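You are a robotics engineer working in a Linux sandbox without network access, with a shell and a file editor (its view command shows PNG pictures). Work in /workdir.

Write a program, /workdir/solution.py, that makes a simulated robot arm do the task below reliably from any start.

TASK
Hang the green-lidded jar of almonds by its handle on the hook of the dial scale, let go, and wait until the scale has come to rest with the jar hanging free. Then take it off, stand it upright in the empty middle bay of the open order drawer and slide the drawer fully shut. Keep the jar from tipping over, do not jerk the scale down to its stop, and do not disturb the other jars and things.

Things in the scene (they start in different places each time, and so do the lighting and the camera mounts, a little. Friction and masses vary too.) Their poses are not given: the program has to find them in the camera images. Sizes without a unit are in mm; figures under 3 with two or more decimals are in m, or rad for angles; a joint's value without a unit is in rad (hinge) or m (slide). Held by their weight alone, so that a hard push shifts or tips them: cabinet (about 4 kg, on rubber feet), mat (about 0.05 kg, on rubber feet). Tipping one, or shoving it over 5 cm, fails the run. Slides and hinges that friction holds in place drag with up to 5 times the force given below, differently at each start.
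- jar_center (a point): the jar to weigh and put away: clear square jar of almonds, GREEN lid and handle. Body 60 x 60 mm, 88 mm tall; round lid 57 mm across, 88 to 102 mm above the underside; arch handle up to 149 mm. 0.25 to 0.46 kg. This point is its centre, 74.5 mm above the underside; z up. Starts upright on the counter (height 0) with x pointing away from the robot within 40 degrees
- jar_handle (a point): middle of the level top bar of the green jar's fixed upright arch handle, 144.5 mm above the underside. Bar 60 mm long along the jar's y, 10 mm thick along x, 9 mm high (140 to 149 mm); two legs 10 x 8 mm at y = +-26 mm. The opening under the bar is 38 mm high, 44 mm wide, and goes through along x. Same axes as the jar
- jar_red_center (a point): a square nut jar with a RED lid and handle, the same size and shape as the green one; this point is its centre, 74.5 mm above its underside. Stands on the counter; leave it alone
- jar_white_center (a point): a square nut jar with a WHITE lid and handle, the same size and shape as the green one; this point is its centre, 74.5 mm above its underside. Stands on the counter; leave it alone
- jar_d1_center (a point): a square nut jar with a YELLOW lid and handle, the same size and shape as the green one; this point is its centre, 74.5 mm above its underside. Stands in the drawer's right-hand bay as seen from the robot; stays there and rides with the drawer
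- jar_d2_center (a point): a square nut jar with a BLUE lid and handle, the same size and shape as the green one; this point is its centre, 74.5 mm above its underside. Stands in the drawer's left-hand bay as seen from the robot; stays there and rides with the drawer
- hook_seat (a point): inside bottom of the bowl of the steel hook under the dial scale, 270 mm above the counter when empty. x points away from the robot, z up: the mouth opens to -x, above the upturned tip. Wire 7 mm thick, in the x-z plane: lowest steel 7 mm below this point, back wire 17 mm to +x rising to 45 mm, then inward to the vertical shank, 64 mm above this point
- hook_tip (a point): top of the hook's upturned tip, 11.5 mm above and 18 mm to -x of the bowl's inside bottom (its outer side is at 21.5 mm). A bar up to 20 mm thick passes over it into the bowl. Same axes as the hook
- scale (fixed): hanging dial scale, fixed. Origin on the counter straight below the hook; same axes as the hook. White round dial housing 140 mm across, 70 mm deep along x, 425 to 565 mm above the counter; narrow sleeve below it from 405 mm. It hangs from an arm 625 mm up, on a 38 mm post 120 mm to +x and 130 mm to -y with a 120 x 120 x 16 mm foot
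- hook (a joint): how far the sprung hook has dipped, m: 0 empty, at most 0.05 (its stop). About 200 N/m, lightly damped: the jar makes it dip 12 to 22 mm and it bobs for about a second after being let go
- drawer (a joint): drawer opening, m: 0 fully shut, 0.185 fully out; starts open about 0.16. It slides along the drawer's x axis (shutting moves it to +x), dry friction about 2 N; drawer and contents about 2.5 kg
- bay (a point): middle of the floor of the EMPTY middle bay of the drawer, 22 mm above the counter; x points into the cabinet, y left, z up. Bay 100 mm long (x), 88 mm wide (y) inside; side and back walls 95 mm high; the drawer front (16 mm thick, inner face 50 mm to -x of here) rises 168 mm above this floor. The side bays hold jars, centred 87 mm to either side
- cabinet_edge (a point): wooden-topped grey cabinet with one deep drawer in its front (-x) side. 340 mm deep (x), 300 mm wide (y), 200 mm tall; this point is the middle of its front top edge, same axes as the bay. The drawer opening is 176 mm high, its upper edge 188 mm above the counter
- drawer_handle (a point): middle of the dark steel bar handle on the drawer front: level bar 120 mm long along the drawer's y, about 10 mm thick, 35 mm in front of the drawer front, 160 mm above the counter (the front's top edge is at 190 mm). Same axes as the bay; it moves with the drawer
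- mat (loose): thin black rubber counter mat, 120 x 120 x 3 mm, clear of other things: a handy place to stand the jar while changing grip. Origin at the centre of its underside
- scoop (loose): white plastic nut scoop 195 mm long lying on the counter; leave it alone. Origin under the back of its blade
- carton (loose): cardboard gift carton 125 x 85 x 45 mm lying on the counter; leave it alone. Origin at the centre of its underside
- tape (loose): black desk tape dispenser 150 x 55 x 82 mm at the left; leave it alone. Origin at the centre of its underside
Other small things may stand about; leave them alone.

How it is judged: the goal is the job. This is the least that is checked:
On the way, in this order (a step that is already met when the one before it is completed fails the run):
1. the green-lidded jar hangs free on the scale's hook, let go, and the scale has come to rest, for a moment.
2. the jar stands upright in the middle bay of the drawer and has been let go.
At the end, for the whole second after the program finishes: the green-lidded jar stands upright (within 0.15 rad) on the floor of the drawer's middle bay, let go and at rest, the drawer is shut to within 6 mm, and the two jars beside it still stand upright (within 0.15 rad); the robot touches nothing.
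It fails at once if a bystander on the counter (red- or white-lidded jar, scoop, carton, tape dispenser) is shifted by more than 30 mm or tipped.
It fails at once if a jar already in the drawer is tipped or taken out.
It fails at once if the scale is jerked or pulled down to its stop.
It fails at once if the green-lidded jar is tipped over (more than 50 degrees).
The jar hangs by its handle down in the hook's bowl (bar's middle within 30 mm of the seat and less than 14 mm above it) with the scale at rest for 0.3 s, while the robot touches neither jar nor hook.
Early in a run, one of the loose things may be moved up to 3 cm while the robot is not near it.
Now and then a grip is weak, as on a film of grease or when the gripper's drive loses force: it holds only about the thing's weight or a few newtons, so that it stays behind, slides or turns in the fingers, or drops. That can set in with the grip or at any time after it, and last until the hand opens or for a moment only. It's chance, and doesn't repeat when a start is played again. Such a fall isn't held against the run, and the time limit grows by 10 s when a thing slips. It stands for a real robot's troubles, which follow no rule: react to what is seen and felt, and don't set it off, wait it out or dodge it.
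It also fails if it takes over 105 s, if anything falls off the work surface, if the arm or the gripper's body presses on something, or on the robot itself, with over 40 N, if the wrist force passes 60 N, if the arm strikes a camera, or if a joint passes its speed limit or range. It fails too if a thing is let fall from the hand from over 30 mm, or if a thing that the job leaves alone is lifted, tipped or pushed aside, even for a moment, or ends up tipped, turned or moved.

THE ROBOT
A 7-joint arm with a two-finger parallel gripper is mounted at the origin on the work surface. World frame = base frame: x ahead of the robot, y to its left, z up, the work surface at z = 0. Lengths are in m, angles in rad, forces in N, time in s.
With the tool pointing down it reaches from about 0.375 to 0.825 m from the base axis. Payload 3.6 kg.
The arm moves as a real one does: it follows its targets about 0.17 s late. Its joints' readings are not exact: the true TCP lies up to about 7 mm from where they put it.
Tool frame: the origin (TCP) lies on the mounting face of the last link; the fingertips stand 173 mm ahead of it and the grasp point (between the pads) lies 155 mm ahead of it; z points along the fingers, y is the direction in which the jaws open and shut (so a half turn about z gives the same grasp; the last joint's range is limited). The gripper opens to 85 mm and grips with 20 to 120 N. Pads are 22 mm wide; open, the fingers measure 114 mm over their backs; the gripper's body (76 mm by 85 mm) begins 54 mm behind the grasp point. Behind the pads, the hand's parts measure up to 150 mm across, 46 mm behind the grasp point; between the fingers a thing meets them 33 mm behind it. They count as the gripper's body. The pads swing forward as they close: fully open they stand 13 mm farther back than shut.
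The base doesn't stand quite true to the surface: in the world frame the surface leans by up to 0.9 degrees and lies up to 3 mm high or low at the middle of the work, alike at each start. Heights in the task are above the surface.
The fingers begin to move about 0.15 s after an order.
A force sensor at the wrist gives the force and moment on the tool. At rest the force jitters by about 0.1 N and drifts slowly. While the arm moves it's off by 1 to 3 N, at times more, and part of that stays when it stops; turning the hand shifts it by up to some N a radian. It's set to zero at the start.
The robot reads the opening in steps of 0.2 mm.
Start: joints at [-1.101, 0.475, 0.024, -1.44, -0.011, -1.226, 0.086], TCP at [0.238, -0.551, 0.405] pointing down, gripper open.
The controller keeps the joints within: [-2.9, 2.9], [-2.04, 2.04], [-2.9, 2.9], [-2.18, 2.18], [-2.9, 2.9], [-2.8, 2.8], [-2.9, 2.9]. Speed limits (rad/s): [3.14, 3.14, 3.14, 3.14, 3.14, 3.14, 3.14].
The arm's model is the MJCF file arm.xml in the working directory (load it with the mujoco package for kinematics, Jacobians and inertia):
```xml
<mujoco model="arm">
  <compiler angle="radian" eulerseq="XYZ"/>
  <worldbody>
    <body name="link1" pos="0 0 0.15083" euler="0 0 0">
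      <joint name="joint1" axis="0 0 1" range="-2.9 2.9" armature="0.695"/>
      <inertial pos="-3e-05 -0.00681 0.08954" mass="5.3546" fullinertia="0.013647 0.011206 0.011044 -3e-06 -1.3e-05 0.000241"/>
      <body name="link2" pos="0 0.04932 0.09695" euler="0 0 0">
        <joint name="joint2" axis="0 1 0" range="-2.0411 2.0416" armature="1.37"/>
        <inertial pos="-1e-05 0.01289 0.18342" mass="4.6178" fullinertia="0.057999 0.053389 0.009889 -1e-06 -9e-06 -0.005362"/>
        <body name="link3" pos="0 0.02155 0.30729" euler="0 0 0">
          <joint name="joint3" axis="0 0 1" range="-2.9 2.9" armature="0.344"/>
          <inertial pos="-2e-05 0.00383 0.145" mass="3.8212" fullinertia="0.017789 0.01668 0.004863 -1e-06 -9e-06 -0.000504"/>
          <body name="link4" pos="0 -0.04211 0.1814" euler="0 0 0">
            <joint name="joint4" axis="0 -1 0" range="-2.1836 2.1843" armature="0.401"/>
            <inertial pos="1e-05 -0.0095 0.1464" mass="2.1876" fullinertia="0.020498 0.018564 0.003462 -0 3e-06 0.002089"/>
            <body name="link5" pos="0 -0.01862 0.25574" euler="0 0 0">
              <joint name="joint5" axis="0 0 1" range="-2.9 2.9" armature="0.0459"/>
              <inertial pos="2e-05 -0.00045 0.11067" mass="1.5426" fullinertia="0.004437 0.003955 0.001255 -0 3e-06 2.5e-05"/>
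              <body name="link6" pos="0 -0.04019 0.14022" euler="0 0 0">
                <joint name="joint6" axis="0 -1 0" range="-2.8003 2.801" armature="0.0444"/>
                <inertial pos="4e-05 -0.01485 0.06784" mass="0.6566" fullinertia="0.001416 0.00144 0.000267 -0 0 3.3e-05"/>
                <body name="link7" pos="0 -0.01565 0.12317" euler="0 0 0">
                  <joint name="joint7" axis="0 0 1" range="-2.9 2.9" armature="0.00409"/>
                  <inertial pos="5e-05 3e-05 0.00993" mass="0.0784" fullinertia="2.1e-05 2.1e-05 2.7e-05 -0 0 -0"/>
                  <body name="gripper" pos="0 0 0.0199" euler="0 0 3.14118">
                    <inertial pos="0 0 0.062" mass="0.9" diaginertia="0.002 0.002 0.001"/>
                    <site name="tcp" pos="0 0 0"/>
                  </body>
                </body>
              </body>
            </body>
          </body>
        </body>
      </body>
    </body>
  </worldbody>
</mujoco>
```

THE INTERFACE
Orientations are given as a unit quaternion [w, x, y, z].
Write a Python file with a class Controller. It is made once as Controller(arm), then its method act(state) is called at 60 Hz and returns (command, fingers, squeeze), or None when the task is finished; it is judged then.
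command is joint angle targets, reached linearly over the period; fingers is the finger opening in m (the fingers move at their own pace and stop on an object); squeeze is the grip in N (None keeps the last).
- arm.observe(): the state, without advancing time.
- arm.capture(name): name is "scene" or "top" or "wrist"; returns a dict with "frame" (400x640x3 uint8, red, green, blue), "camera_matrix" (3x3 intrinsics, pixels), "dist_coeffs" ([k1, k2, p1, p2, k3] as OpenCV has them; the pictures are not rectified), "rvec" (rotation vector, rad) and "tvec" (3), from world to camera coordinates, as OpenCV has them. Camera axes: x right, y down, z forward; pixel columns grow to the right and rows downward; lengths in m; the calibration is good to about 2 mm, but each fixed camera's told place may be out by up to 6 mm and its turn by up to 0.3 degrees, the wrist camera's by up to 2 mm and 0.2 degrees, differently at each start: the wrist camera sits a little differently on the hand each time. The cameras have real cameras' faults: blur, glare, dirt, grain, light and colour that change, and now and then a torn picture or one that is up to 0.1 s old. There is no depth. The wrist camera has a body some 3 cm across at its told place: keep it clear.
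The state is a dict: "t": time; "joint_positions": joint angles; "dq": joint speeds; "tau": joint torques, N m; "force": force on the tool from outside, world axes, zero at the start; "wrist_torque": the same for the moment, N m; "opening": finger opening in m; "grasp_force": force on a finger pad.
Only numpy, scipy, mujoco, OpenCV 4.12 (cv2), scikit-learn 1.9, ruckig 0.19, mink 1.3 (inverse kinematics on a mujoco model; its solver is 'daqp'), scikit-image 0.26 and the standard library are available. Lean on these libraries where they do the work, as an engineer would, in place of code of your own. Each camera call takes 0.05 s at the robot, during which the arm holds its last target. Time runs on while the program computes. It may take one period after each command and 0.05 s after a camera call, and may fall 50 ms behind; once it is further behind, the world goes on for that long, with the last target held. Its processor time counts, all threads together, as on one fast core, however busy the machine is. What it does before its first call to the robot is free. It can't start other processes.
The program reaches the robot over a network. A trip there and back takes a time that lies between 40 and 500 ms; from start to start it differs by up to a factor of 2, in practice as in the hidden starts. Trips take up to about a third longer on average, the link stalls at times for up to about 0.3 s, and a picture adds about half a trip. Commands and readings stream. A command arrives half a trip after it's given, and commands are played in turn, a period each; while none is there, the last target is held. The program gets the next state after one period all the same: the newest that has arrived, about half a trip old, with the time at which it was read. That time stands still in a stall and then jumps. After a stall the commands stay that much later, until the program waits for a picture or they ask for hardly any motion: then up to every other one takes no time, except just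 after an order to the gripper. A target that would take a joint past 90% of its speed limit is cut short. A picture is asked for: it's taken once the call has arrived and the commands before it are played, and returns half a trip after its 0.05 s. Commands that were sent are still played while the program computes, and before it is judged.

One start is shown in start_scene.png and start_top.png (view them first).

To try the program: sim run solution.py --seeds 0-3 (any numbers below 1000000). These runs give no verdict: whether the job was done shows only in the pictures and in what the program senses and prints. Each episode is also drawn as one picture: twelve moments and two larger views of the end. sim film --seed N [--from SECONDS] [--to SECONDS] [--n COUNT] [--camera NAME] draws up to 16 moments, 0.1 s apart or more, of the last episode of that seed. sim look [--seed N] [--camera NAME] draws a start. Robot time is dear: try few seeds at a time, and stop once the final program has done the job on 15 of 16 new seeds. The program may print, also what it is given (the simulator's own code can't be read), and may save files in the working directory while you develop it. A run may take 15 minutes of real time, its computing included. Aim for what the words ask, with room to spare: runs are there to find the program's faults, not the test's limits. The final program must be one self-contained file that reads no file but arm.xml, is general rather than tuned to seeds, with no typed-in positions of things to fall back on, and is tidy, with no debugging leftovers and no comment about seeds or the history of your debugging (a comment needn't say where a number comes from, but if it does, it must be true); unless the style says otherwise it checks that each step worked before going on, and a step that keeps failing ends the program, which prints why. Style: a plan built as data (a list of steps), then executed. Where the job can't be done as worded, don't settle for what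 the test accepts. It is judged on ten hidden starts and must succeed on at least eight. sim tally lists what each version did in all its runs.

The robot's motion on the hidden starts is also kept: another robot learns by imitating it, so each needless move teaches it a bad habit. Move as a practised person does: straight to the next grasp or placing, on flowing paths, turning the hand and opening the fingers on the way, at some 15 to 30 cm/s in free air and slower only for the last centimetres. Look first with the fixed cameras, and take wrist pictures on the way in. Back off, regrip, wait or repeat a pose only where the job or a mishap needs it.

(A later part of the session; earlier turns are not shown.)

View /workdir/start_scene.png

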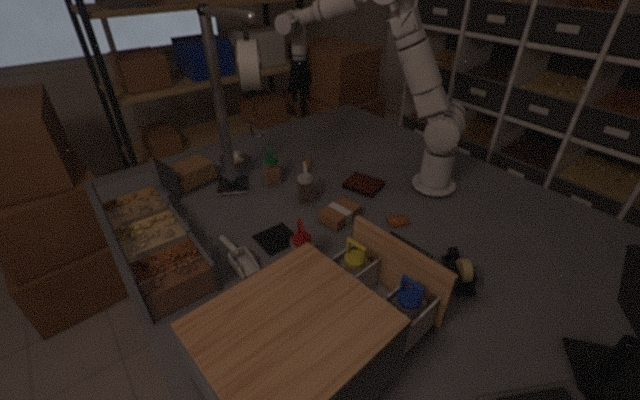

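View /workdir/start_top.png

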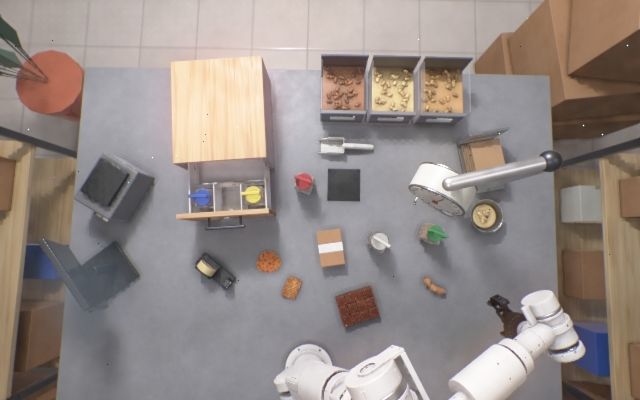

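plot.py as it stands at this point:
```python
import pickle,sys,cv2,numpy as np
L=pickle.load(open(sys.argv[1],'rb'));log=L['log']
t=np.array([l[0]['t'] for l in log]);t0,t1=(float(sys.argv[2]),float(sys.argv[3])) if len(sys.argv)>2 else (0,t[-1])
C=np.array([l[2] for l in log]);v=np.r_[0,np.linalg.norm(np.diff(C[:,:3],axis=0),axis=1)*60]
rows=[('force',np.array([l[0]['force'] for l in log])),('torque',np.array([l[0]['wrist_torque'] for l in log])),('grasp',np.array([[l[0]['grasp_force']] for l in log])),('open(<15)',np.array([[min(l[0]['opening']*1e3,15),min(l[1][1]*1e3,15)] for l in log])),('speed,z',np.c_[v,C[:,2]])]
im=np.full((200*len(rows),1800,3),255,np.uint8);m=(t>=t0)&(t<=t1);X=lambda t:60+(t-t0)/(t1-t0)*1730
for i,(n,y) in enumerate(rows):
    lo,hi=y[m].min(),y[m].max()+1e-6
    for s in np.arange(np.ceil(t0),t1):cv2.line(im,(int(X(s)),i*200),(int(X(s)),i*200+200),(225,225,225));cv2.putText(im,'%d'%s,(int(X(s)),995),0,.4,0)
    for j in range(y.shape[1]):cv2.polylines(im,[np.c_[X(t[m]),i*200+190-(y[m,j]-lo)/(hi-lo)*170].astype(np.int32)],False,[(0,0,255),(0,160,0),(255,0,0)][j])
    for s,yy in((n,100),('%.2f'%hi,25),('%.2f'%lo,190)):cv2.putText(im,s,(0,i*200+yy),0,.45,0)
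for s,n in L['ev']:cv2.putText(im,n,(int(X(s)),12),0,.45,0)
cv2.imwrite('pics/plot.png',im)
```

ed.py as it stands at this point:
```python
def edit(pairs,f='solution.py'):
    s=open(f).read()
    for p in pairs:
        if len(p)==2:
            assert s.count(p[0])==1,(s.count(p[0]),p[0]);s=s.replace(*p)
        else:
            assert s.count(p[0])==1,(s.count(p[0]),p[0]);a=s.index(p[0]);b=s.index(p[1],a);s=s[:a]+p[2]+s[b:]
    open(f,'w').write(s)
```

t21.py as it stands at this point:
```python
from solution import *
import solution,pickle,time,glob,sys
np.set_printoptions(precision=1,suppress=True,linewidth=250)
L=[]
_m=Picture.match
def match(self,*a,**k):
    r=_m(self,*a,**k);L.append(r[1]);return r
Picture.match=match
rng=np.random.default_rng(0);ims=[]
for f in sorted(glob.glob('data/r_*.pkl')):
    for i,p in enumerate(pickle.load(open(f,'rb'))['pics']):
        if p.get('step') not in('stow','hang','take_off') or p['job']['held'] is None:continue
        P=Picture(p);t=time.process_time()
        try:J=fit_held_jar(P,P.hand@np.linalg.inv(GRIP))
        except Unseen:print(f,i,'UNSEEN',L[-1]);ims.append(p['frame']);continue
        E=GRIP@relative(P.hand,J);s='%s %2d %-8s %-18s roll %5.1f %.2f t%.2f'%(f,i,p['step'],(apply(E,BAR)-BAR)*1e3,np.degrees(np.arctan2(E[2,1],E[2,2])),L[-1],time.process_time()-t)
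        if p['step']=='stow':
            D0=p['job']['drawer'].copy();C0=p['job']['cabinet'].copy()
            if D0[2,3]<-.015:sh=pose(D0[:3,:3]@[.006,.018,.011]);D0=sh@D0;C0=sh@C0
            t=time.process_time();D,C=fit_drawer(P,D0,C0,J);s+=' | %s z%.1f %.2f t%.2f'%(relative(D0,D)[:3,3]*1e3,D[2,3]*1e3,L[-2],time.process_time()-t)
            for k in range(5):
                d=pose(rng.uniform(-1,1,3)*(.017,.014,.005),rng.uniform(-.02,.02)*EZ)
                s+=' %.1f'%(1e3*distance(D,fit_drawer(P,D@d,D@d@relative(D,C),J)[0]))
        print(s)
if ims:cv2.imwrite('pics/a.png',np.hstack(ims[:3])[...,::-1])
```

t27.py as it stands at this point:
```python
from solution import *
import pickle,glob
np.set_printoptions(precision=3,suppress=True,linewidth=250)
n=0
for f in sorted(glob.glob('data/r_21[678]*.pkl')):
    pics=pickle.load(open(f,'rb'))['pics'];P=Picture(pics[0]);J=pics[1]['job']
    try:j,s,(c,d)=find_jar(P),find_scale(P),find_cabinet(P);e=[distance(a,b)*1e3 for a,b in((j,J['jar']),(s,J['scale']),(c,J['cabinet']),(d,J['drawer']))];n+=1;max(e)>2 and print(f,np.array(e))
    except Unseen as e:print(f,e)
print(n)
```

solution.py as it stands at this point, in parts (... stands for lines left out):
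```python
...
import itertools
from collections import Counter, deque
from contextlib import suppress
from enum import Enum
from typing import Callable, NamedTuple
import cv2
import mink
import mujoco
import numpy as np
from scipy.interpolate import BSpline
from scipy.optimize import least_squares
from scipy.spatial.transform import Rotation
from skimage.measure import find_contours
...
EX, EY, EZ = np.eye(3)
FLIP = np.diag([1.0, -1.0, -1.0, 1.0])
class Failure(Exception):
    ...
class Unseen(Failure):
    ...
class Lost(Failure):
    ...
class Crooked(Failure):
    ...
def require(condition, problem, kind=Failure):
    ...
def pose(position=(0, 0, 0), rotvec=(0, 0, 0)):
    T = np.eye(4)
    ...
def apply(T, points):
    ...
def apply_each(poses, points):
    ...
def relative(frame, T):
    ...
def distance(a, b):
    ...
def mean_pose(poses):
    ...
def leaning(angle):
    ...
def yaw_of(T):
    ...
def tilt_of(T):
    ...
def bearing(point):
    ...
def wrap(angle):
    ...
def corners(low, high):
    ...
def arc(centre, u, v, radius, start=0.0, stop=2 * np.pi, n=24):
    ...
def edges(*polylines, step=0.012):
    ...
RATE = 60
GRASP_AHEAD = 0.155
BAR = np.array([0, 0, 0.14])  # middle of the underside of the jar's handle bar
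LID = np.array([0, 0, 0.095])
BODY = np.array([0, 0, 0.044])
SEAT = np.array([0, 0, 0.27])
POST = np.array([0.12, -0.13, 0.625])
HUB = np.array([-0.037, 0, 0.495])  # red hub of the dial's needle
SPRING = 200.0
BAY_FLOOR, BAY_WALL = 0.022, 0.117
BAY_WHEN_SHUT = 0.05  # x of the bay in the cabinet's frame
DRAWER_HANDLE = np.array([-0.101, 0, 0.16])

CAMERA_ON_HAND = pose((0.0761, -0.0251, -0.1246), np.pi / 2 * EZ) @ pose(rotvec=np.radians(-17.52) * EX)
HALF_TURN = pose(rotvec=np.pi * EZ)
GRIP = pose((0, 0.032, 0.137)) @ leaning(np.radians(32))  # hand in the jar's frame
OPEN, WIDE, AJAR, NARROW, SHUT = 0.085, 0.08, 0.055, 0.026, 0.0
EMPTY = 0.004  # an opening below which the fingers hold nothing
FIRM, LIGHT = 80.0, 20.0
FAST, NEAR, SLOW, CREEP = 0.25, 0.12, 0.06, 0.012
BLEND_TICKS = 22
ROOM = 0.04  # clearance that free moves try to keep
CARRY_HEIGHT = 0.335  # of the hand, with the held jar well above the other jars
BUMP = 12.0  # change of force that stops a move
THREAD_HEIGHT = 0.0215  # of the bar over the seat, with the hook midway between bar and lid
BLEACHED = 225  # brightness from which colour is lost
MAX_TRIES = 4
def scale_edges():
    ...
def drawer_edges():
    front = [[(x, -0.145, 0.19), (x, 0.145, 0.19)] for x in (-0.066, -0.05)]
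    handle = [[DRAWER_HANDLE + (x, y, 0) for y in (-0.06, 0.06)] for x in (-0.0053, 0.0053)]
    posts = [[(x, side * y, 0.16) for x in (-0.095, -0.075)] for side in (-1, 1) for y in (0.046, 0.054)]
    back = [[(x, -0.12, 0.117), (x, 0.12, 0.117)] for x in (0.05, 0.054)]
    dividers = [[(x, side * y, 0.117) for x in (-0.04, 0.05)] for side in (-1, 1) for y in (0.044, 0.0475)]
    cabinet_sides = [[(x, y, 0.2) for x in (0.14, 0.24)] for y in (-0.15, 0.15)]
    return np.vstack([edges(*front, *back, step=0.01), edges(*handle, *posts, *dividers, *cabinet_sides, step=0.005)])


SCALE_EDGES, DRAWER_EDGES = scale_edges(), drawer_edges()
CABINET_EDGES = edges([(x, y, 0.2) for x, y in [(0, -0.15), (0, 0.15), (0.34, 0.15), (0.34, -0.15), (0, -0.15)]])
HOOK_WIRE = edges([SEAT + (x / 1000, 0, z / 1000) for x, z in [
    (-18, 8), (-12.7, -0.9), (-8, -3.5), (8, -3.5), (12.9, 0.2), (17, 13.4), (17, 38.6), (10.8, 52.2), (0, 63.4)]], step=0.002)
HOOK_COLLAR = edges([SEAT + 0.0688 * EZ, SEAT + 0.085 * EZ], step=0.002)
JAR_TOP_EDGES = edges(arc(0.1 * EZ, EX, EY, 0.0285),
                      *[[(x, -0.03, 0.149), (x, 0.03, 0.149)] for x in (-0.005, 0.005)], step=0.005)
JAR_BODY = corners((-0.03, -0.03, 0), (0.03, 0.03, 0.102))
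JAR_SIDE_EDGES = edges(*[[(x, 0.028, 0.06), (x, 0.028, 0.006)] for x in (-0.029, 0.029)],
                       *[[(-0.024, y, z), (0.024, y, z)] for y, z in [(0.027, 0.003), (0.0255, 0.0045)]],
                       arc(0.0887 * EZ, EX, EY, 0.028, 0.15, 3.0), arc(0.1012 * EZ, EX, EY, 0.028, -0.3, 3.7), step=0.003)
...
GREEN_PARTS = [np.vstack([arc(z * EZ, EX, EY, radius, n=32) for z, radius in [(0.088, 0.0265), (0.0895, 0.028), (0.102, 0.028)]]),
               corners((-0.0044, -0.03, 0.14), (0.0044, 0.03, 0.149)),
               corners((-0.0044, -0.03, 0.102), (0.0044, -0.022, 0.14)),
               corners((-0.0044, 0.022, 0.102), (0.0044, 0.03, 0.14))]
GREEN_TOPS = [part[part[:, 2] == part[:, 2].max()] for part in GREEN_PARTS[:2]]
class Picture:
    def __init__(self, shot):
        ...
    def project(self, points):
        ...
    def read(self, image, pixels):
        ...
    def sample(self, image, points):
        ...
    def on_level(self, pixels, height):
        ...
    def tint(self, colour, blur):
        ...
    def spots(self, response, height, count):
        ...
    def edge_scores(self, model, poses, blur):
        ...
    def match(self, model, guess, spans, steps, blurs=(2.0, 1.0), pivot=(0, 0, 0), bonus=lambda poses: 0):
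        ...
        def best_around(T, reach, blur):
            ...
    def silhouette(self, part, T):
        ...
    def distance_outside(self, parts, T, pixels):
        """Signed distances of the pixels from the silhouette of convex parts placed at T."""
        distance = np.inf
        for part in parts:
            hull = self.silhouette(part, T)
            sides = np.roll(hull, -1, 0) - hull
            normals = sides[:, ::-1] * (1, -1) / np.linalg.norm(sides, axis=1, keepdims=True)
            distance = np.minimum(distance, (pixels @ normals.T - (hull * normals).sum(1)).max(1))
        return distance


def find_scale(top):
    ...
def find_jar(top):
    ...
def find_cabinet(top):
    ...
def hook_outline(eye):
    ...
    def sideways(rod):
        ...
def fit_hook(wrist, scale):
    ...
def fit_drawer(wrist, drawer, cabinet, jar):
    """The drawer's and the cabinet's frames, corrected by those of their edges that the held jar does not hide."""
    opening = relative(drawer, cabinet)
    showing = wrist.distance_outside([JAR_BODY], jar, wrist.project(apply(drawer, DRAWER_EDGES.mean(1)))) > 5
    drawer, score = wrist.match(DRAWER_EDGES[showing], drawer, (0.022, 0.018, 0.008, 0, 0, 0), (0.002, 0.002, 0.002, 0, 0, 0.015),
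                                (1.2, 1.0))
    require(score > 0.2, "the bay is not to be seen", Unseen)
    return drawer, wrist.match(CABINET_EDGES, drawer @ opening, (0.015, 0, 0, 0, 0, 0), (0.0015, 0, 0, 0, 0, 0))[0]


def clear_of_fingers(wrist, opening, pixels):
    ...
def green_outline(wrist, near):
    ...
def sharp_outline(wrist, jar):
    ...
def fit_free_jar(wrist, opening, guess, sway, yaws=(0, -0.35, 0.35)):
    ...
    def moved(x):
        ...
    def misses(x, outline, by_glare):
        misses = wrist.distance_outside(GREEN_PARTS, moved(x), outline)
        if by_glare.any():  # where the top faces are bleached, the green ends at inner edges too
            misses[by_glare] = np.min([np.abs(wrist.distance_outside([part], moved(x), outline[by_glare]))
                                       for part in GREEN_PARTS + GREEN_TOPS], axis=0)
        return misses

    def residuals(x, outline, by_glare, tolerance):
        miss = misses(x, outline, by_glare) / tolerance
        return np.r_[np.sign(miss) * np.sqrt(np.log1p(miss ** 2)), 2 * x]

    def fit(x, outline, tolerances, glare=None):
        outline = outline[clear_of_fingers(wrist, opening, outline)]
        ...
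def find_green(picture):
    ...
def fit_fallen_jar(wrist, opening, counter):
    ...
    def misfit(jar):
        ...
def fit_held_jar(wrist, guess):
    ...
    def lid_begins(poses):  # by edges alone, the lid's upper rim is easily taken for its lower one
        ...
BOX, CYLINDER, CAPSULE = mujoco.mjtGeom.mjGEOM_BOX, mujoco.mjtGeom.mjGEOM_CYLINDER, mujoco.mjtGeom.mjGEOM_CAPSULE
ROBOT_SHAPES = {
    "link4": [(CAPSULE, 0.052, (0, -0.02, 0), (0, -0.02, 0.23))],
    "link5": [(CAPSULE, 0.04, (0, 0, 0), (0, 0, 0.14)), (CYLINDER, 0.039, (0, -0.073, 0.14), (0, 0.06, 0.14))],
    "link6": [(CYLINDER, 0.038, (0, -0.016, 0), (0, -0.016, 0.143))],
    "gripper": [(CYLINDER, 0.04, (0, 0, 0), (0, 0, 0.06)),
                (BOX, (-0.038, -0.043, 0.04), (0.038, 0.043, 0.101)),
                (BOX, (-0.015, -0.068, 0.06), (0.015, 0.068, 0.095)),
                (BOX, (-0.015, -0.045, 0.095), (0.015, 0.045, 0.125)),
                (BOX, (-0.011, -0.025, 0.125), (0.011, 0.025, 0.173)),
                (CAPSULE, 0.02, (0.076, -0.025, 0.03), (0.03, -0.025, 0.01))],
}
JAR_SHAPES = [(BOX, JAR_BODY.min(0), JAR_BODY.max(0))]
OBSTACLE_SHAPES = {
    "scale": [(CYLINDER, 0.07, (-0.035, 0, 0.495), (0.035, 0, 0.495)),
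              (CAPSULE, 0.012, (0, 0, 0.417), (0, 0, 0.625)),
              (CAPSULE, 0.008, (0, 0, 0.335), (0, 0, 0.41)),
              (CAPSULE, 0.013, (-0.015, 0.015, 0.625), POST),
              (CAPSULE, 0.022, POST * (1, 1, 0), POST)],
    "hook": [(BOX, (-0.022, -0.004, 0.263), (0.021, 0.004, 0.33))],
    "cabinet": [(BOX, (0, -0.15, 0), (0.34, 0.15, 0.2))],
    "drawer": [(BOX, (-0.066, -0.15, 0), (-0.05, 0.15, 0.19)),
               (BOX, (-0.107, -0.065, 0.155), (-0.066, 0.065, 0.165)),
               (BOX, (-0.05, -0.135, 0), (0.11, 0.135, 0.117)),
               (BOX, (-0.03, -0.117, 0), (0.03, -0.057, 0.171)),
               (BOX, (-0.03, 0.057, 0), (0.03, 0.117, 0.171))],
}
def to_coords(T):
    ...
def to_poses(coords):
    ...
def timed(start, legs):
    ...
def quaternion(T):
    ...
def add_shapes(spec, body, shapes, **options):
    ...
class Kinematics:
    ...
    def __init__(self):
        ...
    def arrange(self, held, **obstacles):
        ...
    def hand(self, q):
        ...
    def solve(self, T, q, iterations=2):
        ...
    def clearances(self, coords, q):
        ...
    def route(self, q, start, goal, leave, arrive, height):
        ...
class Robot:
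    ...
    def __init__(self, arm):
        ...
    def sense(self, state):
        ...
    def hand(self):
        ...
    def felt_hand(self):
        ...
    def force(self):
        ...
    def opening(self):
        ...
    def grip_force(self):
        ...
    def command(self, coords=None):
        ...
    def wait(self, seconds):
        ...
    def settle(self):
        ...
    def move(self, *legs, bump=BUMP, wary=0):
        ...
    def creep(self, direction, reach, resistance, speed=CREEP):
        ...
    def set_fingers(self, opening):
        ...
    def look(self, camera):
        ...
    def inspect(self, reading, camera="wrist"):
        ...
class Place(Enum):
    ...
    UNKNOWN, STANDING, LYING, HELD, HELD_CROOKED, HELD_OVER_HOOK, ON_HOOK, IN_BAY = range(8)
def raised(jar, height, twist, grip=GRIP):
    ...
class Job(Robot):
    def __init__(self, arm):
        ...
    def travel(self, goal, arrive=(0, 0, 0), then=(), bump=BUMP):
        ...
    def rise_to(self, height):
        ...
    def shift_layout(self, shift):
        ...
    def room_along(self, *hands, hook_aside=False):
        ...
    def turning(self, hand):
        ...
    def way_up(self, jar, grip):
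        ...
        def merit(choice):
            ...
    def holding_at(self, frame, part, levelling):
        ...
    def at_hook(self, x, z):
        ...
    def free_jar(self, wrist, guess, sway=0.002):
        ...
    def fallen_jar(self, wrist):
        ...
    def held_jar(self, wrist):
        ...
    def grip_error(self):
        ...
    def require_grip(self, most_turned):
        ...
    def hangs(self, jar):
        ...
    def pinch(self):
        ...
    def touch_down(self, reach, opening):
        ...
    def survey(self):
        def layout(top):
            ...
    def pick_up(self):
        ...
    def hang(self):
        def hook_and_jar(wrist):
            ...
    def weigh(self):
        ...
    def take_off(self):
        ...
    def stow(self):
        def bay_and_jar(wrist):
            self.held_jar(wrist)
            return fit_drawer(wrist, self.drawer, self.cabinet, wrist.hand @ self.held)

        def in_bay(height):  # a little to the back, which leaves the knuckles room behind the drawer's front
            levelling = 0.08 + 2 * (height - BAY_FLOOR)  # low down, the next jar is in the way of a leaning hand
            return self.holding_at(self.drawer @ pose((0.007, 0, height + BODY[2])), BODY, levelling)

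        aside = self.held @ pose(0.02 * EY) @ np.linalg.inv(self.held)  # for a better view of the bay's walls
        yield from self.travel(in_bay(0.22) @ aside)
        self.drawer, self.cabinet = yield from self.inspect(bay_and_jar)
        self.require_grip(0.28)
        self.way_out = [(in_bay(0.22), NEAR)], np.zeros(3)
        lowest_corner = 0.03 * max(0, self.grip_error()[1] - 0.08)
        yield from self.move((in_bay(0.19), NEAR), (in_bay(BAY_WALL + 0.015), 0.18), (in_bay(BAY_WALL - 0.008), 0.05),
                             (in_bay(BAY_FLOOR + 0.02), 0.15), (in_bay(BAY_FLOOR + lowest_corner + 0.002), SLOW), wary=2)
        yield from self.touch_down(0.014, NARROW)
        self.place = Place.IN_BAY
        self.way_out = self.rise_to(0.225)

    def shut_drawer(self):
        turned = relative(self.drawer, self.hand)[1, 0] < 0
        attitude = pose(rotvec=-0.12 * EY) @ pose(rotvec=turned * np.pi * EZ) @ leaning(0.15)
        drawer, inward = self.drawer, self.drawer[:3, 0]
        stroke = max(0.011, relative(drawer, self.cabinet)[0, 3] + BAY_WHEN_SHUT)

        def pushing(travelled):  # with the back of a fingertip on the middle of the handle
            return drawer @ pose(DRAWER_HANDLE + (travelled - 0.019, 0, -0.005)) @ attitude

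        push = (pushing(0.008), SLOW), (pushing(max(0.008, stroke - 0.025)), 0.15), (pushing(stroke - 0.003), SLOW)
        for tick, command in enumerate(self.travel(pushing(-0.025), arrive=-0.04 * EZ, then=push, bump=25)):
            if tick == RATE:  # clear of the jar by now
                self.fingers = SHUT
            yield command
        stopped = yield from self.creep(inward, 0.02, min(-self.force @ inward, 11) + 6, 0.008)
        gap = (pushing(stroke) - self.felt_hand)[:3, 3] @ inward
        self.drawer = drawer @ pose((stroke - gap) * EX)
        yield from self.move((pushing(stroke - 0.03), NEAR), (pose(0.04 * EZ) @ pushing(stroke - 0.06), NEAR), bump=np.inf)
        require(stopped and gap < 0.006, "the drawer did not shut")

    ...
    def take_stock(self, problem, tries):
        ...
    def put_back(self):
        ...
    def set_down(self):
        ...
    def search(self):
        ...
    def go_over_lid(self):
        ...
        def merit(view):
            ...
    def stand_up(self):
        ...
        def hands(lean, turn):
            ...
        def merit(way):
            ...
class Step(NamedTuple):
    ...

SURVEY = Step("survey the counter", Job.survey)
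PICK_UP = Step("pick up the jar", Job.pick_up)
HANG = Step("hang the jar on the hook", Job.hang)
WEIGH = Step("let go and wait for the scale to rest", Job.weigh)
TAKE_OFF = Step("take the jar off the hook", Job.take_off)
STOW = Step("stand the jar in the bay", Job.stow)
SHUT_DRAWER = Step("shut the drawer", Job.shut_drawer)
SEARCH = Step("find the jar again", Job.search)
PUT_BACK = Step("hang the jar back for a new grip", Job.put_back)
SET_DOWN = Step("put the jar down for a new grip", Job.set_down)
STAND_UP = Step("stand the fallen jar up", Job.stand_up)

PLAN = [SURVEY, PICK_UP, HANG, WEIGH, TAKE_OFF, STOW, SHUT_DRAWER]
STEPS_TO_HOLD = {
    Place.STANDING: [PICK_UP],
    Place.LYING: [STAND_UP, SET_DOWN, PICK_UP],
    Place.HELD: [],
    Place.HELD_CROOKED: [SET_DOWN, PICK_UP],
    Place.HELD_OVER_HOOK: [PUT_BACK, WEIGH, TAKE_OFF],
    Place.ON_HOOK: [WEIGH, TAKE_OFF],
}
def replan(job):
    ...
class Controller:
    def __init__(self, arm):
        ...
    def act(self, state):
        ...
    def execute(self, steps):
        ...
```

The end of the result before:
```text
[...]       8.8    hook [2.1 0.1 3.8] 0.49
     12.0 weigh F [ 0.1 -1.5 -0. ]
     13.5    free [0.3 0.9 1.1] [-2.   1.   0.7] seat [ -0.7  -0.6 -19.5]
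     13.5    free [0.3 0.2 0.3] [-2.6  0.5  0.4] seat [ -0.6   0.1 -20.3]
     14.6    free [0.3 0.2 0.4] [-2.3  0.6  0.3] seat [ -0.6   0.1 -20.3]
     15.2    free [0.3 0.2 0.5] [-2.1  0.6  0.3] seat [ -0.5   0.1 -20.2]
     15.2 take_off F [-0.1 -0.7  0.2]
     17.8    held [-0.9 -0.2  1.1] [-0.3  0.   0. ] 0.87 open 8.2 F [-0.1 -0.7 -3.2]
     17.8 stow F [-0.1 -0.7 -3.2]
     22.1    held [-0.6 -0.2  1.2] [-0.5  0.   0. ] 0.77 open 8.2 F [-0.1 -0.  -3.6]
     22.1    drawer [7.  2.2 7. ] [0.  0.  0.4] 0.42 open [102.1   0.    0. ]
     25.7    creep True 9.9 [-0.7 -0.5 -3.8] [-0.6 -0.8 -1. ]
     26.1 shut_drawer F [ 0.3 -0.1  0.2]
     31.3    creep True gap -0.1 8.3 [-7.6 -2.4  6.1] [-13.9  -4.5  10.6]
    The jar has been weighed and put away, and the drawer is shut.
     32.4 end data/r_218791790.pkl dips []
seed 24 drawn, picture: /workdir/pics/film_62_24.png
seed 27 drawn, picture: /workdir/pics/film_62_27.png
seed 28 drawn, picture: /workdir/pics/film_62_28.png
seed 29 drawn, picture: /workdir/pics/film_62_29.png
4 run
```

```bash
cd /workdir && cat > t28.py <<'E'
from solution import *
import pickle,sys
np.set_printoptions(precision=1,suppress=True,linewidth=250)
ims=[]
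for f in sys.argv[1:]:
    p=[q for q in pickle.load(open(f'data/r_{f}.pkl','rb'))['pics'] if q['step']=='stow'][-1];P=Picture(p);J=p['job']
    D,C=fit_drawer(P,J['drawer'],J['cabinet'],P.hand@J['held']);print(D[:3,3]*1e3,J['drawer'][:3,3]*1e3)
    im=cv2.resize((255*(p['frame']/255)**2).astype(np.uint8)[:280,100:600],None,fx=2,fy=2,interpolation=cv2.INTER_CUBIC)
    for q in P.project(np.vstack([apply(D,DRAWER_EDGES.mean(1)),apply(C,CABINET_EDGES.mean(1))])):cv2.circle(im,tuple(np.rint((q-(100,0))*2+.5).astype(int)),1,(255,0,0),-1)
    ims.append(im)
cv2.imwrite('pics/a.png',np.hstack(ims)[...,::-1])
E
python t28.py 218787112 218260912; python plot.py data/r_218787112.pkl 22 31
```

View /workdir/pics/a.png

View /workdir/pics/plot.png

```text
[556.7 292.4 -15.5] [569.7 289.7  -7.5]
[560.  289.7  -8.3] [569.7 289.8  -7.3]
```

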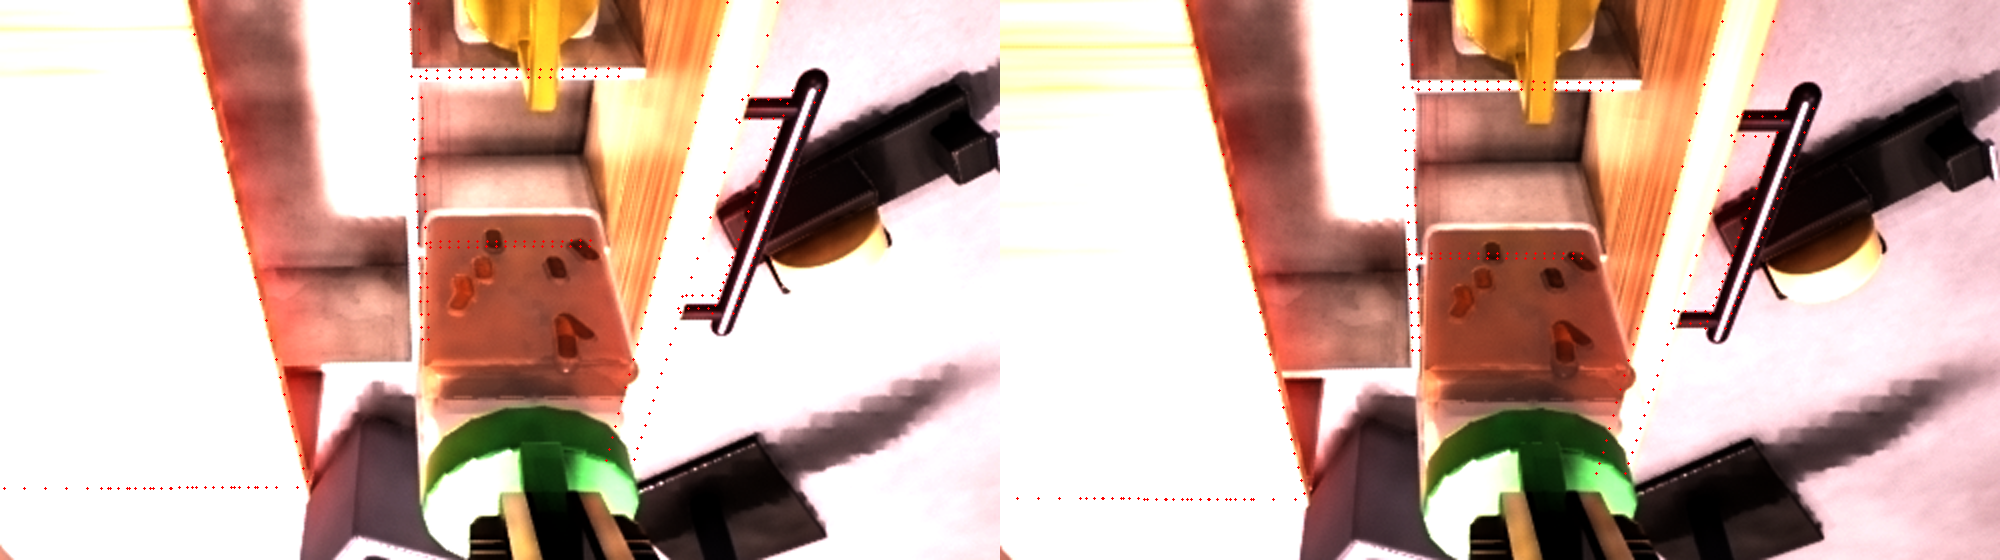

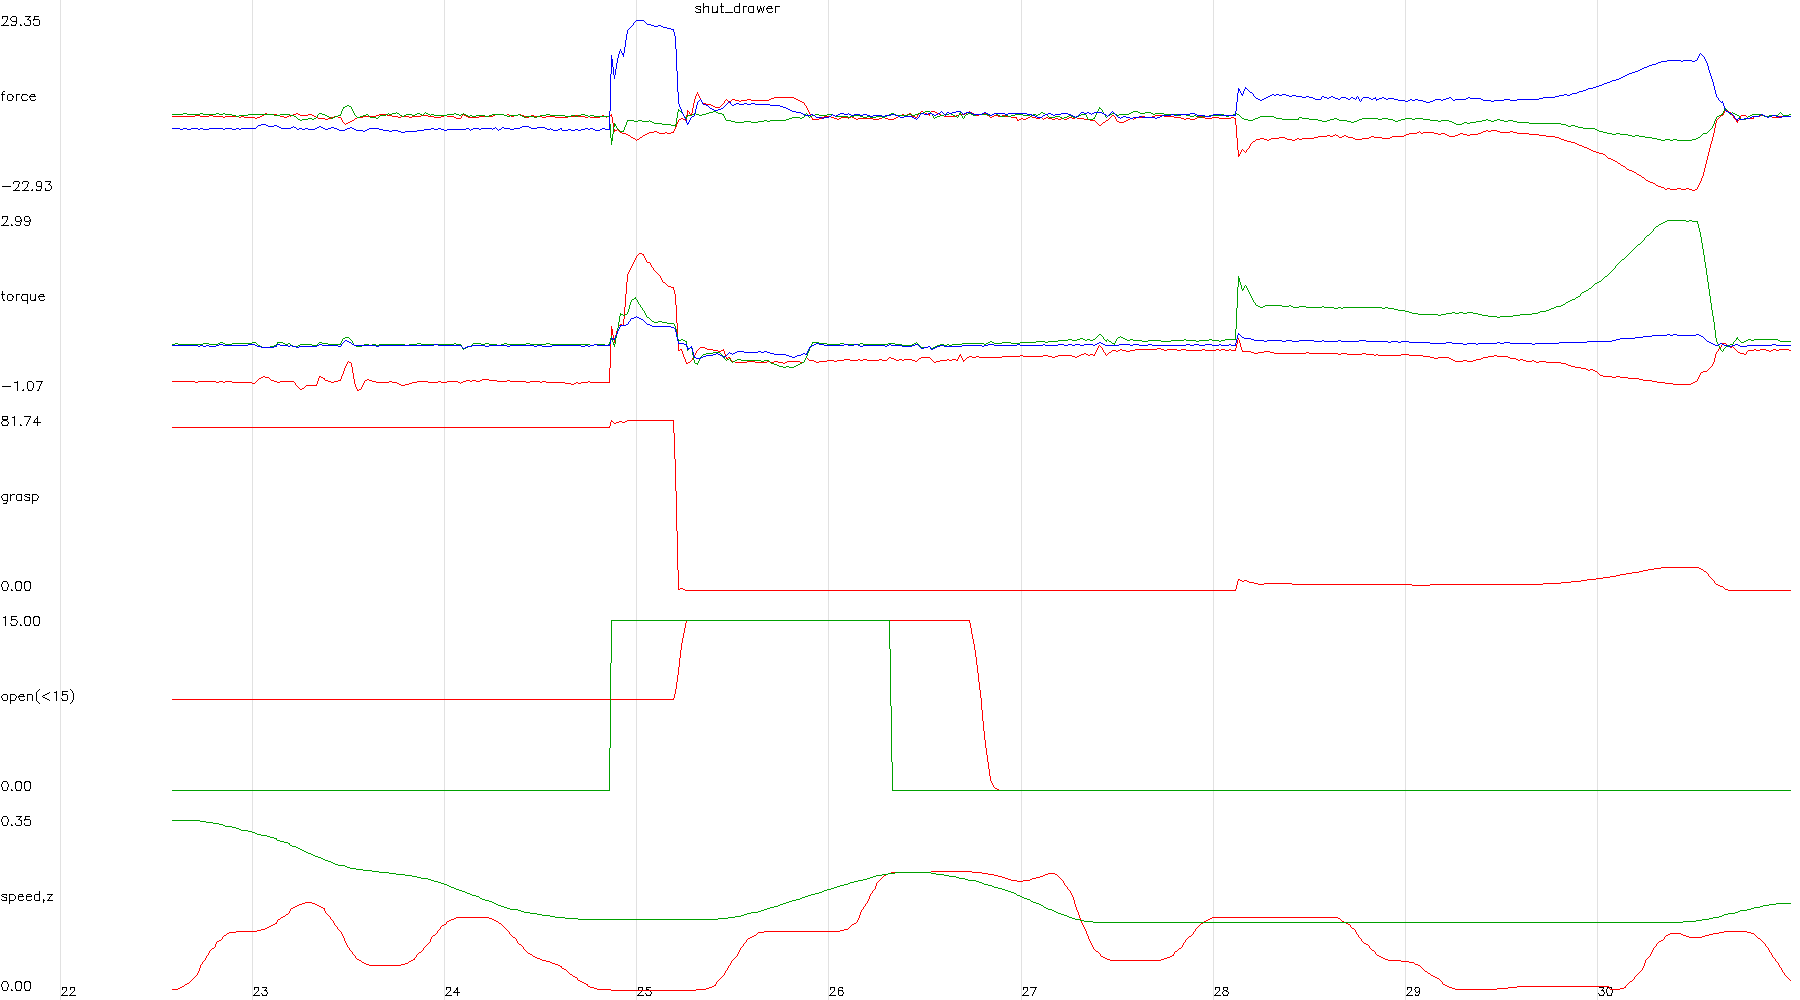

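```bash
cd /workdir && cat > t29.py <<'E'
from solution import *
import solution,pickle,glob,sys
np.set_printoptions(precision=1,suppress=True,linewidth=250)
base=DRAWER_EDGES
foot=edges(*[[(x,s*.044,.022) for x in(-.045,.045)] for s in(-1,1)],step=.003)
def wall(y):return edges(*[[(x,s*y,.117) for x in(.06,.11)] for s in(-1,1)],step=.003)
D=[]
for f in sorted(glob.glob('data/r_21[678]*.pkl')):
    L=pickle.load(open(f,'rb'));ps=[q for q in L['pics'] if q.get('step')=='stow']
    if not ps or f.endswith('376502.pkl'):continue
    p=ps[-1];P=Picture(p);J=p['job'];jar=fit_held_jar(P,P.hand@J['held'])
    t1=[t for t,n in L['ev'] if n=='shut_drawer'][0];k=Kinematics()
    rows=[l[0] for l in L['log'] if t1-2.0<l[0]['t']<t1];F=np.array([r['force'][2] for r in rows]);i=np.argmax(F>np.median(F[:30])+2)
    z=apply(k.hand(rows[i]['joint_positions'])@relative(P.hand,jar),[0,0,0])[2]-BAY_FLOOR
    D.append((f,P,J,jar,z))
d=D[-1];T=fit_drawer(d[1],d[2]['drawer'],d[2]['cabinet'],d[3])[0]
for y in np.arange(.124,.146,.002):print('%.3f %.2f'%(y,d[1].edge_scores(wall(y),T[None],1.)[0]),end='; ')
print();rng=np.random.default_rng(0)
for name,m in(('base',base),('foot',np.vstack([base,foot])),('foot2',np.vstack([base,foot,foot]))):
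    solution.DRAWER_EDGES=m;print(name,np.array([(fit_drawer(P,J['drawer'],J['cabinet'],jar)[0][2,3]-z)*1e3 for f,P,J,jar,z in D]))
print(np.array([(z-J['drawer'][2,3])*1e3 for f,P,J,jar,z in D]));print([d[0][9:15] for d in D])
E
python t29.py
```

```text
0.124 0.07; 0.126 0.12; 0.128 0.15; 0.130 0.23; 0.132 0.29; 0.134 0.29; 0.136 0.21; 0.138 0.09; 0.140 0.02; 0.142 0.00; 0.144 0.00; 
base [  4.8   8.2   4.2   4.2  -0.6  -1.5   0.4   1.   -0.9  -2.1   1.1   0.9   0.5  -0.1   1.2   2.5  -0.   -5.7 -11.5   0.8   3.6   1.2]
foot [  5.3   7.9   4.2   4.   -1.6  -2.    0.4   1.   -0.9  -1.1   0.4   0.9   0.5   0.2   2.    2.8  -0.8  -3.7 -11.    1.1   4.1   0.9]
foot2 [ 3.8  7.7  4.2  4.5 -0.8 -2.   0.6 -0.3 -0.9 -1.1  0.4  2.2  0.5 -0.1  2.7  3.  -0.3 -3.7 -0.2  0.8  4.4  0.9]
[-0.8 -4.9 -2.2 -0.5  4.6  3.5  3.1  2.   3.4  3.6  3.1  2.6  4.8  4.6  2.5  2.7  3.8  4.7  3.   3.4  3.4  4.1]
['632922', '632998', '633424', '633617', '652338', '652388', '653892', '654337', '658230', '733190', '756052', '756696', '756697', '756826', '823026', '823288', '823361', '826091', '878711', '879109', '879179', '879189']
```

```bash
cd /workdir && python - <<'E'
from ed import edit
edit([('''    cabinet_sides = [[''','''    divider_feet = [[(x, y, BAY_FLOOR) for x in (-0.045, 0.045)] for y in (-0.044, 0.044)]
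    cabinet_sides = [['''),
('''    return np.vstack([edges(*front, *back, step=0.01), edges(*handle, *posts, *dividers, *cabinet_sides, step=0.005)])''',
'''    return np.vstack([edges(*front, *back, step=0.01), edges(*handle, *posts, *dividers, *cabinet_sides, step=0.005),
                      edges(*divider_feet, step=0.0015)])'''),
('''    opening = relative(drawer, cabinet)
''','''    require(score > 0.2, "the bay''','''    opening, counter = relative(drawer, cabinet), drawer[2, 3]

    def on_counter(poses):
        return -8 * np.maximum(0, np.abs(poses[:, 2, 3] - counter) - 0.004)

    showing = wrist.distance_outside([JAR_BODY], jar, wrist.project(apply(drawer, DRAWER_EDGES.mean(1)))) > 5
    drawer, score = wrist.match(DRAWER_EDGES[showing], drawer, (0.022, 0.018, 0.008, 0, 0, 0), (0.002, 0.002, 0.002, 0, 0, 0.015),
                                (1.2, 1.0), bonus=on_counter)
'''),
('lowest_corner + 0.002','lowest_corner + 0.003'),('self.touch_down(0.014','self.touch_down(0.018'),
('''        misses = wrist.distance_outside(GREEN_PARTS, moved(x), outline)''','    def residuals','''        outside = wrist.distance_outside(GREEN_PARTS, moved(x), outline)
        if by_glare.any():  # where the top faces are bleached, the green ends at inner edges too
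            outside[by_glare] = np.min([np.abs(wrist.distance_outside([part], moved(x), outline[by_glare]))
                                        for part in GREEN_PARTS + GREEN_TOPS], axis=0)
        return outside

'''),
('''        distance = np.inf
''','''        nearest = np.inf
'''),('distance = np.minimum(distance, (pixels','nearest = np.minimum(nearest, (pixels'),('''        return distance

''','''        return nearest

'''),
('FIRM, LIGHT = 80.0, 20.0','FIRM, LIGHT = 80.0, 20.0  # grip, N'),
('0.25, 0.12, 0.06, 0.012\n','0.25, 0.12, 0.06, 0.012  # m/s\n'),
('0.055, 0.026, 0.0\n','0.055, 0.026, 0.0  # finger openings\n'),
('SPRING = 200.0','SPRING = 200.0  # N/m'),
])
E
sed -i "s/(('base',base),.*):/(('base',base),):/" t29.py; python t29.py; python t21.py | grep '|' | cut -d'|' -f2
```

```text
0.124 0.08; 0.126 0.13; 0.128 0.16; 0.130 0.24; 0.132 0.30; 0.134 0.28; 0.136 0.19; 0.138 0.06; 0.140 0.01; 0.142 0.00; 0.144 0.00; 
base [ 3.8  7.7  4.2  4.  -0.8 -2.   0.6 -0.3 -0.9 -1.1  0.4  1.4 -0.8 -0.6  2.   1.8 -0.3 -2.2 -0.2  0.6  3.4 -0.1]
[-0.8 -4.9 -2.2 -0.5  4.6  3.5  3.1  2.   3.4  3.6  3.1  2.6  4.8  4.6  2.5  2.7  3.8  4.7  3.   3.4  3.4  4.1]
['632922', '632998', '633424', '633617', '652338', '652388', '653892', '654337', '658230', '733190', '756052', '756696', '756697', '756826', '823026', '823288', '823361', '826091', '878711', '879109', '879179', '879189']
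 [-10.   -9.2   2.2] z-4.8 0.37 t0.36 0.7 0.1 0.2 0.3 0.1
 [-10.2  -8.8   3. ] z-4.8 0.39 t0.44 0.2 1.7 0.5 0.3 0.7
 [10.2  3.5  2.8] z-1.0 0.37 t0.35 0.5 0.1 0.1 0.4 1.5
 [-15.3  -5.    2. ] z-3.5 0.32 t0.35 0.1 0.4 0.1 0.1 0.5
 [6.5 0.8 3.5] z-1.0 0.38 t0.35 0.6 0.4 0.3 0.9 0.2
 [-2.5  1.8  3.8] z-2.8 0.33 t0.37 0.2 1.6 1.6 1.1 0.7
 [-6.   4.8  1.5] z-5.8 0.36 t0.42 0.8 0.2 1.6 0.1 0.8
 [-15.   -4.    3.8] z-3.8 0.40 t0.49 0.3 0.7 1.1 0.9 0.1
 [-12.5   5.    1.8] z-1.2 0.29 t0.33 4.7 4.5 4.5 4.6 4.5
 [ 0.5 -4.   2.5] z-5.5 0.41 t0.35 0.1 0.8 0.1 1.0 0.9
 [-14.5  -2.3   2.5] z-2.5 0.31 t0.49 6.5 4.9 0.1 0.3 0.2
 [-8.5  6.   1. ] z-5.0 0.29 t0.46 0.4 0.2 0.4 28.4 4.9
 [0. 0. 4.] z-2.0 0.38 t0.37 0.8 0.7 0.5 0.1 0.3
 [-4.8 -1.   3.5] z-2.6 0.38 t0.37 0.1 0.2 0.1 0.3 0.9
 [-7.  -8.5  4. ] z-3.6 0.37 t0.45 1.1 1.4 1.3 0.9 0.7
 [-13.  -6.   4.] z-2.7 0.33 t0.49 0.7 1.5 0.8 1.6 1.1
 [ 0.5 -2.2  4. ] z-2.0 0.33 t0.43 1.0 0.8 0.6 0.7 1.2
 [-14.   -1.5   4.5] z0.2 0.31 t0.34 0.5 0.3 0.8 3.2 1.0
 [10.   4.5  4.5] z-1.1 0.33 t0.48 1.7 1.3 1.8 1.7 1.7
 [-13.7   5.    3.5] z-1.5 0.27 t0.38 0.6 5.2 5.2 34.6 0.0
 [-8.5 -0.5  2.5] z-4.8 0.28 t0.38 0.9 2.8 1.6 1.2 1.7
 [-8.5 -3.5  2.8] z-4.8 0.26 t0.44 2.7 0.4 4.3 0.4 8.4
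 [4.5 0.5 4. ] z-3.5 0.27 t0.37 0.8 1.0 0.7 1.1 0.7
 [7.  2.7 6.8] z1.9 0.33 t0.36 0.9 0.8 2.0 0.4 0.5
 [-17.   5.   4.] z-2.9 0.30 t0.42 1.2 0.5 1.1 0.7 0.9
```

```bash
cd /workdir && cat >> t29.py <<'E'
nofoot=base[base[:,0,2]>.03]
def ft(P,J,step,y=.044):
    s=-np.sign(apply(np.linalg.inv(J['drawer']),P.eye)[1]);return edges([(x,s*y,.022) for x in(-.045,.045)],step=step)
for name,mk in(('none',lambda P,J:nofoot),('far3',lambda P,J:np.vstack([nofoot,ft(P,J,.003)])),('far15',lambda P,J:np.vstack([nofoot,ft(P,J,.0015)])),('wall',lambda P,J:np.vstack([nofoot,wall(.131)[::2],wall(.135)[::2]]))):
    o=[];rng=np.random.default_rng(0)
    for f,P,J,jar,z in D:
        solution.DRAWER_EDGES=mk(P,J);T,C=fit_drawer(P,J['drawer'],J['cabinet'],jar);e=[]
        for k in range(4):
            d=pose(rng.uniform(-1,1,3)*(.017,.012,.002)-(0,0,.003),rng.uniform(-.02,.02)*EZ);e.append(1e3*distance(T,fit_drawer(P,T@d,T@d@relative(T,C),jar)[0]))
        o.append([relative(J['drawer'],T)[1,3]*1e3,(T[2,3]-z)*1e3,max(e)])
    print(name);print(np.array(o).T)
E
python t29.py | tail -16
```

```text
none
[[ -9.3   3.8  -4.5   1.    2.5   0.5  -4.    0.5  -3.7  -1.3  -3.  -10.8  -5.8  -1.5  -0.8   5.5   2.   -0.   -1.5   1.3   3.3   4.3]
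 [  4.8   8.2   4.2   4.   -0.6  -1.5   0.4   1.   -0.9  -2.1   0.4   0.9  -0.8  -0.6   1.2   1.5  -0.   -5.7  -1.    0.6   0.6  -0.1]
 [  1.6   1.5   0.3   0.7   0.8   0.8   0.8   1.4   0.4   1.4   0.2   0.5   1.9   1.1   1.9   1.7   0.4   5.8   9.9   0.7   2.6   1.1]]
far3
[[ -8.5   3.5  -4.8   1.    2.5   4.8  -4.    0.2  -4.   -2.   -1.  -10.7  -5.8  -2.   -0.8   5.    4.5  -0.8  -1.5   3.8   3.8   4.5]
 [  4.8   7.9   4.2   3.7  -1.6  -2.    0.4   1.   -0.9  -1.1   0.4   0.9  -0.8  -0.6   1.2   1.3  -0.3  -3.2  -3.    0.1   1.4   0.2]
 [  1.2   0.7   0.8   0.7   0.6   6.1   0.6   1.5   0.3   1.4   0.9   1.4   2.    4.9   3.9   1.5   1.3   6.3  10.8   3.6   2.4   0.8]]
far15
[[ -8.8   3.5  -5.    0.8   1.8   4.8  -4.    5.   -4.   -2.3  -1.  -10.   -6.   -2.2   0.    5.    5.    3.5   6.    3.8   6.    5. ]
 [  3.8   7.7   4.2   4.   -0.8  -2.    0.6  -0.3  -0.9  -1.1   0.4   0.4  -0.8  -0.6   1.5   1.3  -0.3  -5.   -7.    0.3   0.6  -0.1]
 [  2.2   0.5   0.8   0.7   1.2   2.7   0.6   5.5   1.    1.4   1.4   2.3   1.9   5.4   3.7   2.    2.1   7.2   2.5   1.4   4.2   1.6]]
wall
[[ -9.3   4.   -4.5   1.    2.5   0.5  -4.    0.5  -3.7  -1.3  -3.  -10.8  -5.7  -1.5  -0.8   5.5   2.    0.2  -0.    1.3   4.    4.3]
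 [  4.8   7.2   4.2   3.7  -0.6  -1.5   0.4   1.   -0.9  -2.4   0.6   0.9  -0.8  -0.6   1.5   1.3  -0.8  -7.   -4.7   0.6  -1.9  -0.1]
 [  1.6   0.3   0.8   0.7   0.8   0.5   0.8   1.2   0.4   1.5   0.5   0.5   1.6   1.1   2.5   1.4   0.7   4.6   5.5   0.7   3.    1.1]]
```

```bash
cd /workdir && python - <<'E'
from ed import edit
edit([('''    divider_feet = [[(x, y, BAY_FLOOR) for x in (-0.045, 0.045)] for y in (-0.044, 0.044)]
''',''),
(''', step=0.005),
                      edges(*divider_feet, step=0.0015)])''',''', step=0.005)])'''),
('lowest_corner + 0.003','lowest_corner + 0.004')])
E
sim run solution.py --seeds 100-103
```

```text
seed 100: ran (30.79 s, 1.75 s of it while the program computed)
  peaks (forces smoothed over 0.04 s; joint_speed as a share of its limit): {'wrist_N': 18.6, 'joint_speed': 0.25}
  printed:
    The jar has been weighed and put away, and the drawer is shut.
seed 101: ran (42.42 s, 2.13 s of it while the program computed)
  peaks (forces smoothed over 0.04 s; joint_speed as a share of its limit): {'wrist_N': 23.1, 'joint_speed': 0.2}
  printed:
    Could not take the jar off the hook: the jar has slipped in the fingers.
    The jar has been weighed and put away, and the drawer is shut.
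seed 102: ran (31.8 s, 1.3 s of it while the program computed)
  peaks (forces smoothed over 0.04 s; joint_speed as a share of its limit): {'wrist_N': 26.4, 'joint_speed': 0.29}
  printed:
    The jar has been weighed and put away, and the drawer is shut.
seed 103: ran (33.12 s, 2.04 s of it while the program computed)
  peaks (forces smoothed over 0.04 s; joint_speed as a share of its limit): {'wrist_N': 20.22, 'joint_speed': 0.29}
  printed:
    The jar has been weighed and put away, and the drawer is shut.
seed 100 drawn, picture: /workdir/pics/film_66_100.png
seed 101 drawn, picture: /workdir/pics/film_66_101.png
seed 102 drawn, picture: /workdir/pics/film_66_102.png
seed 103 drawn, picture: /workdir/pics/film_66_103.png
4 run
```

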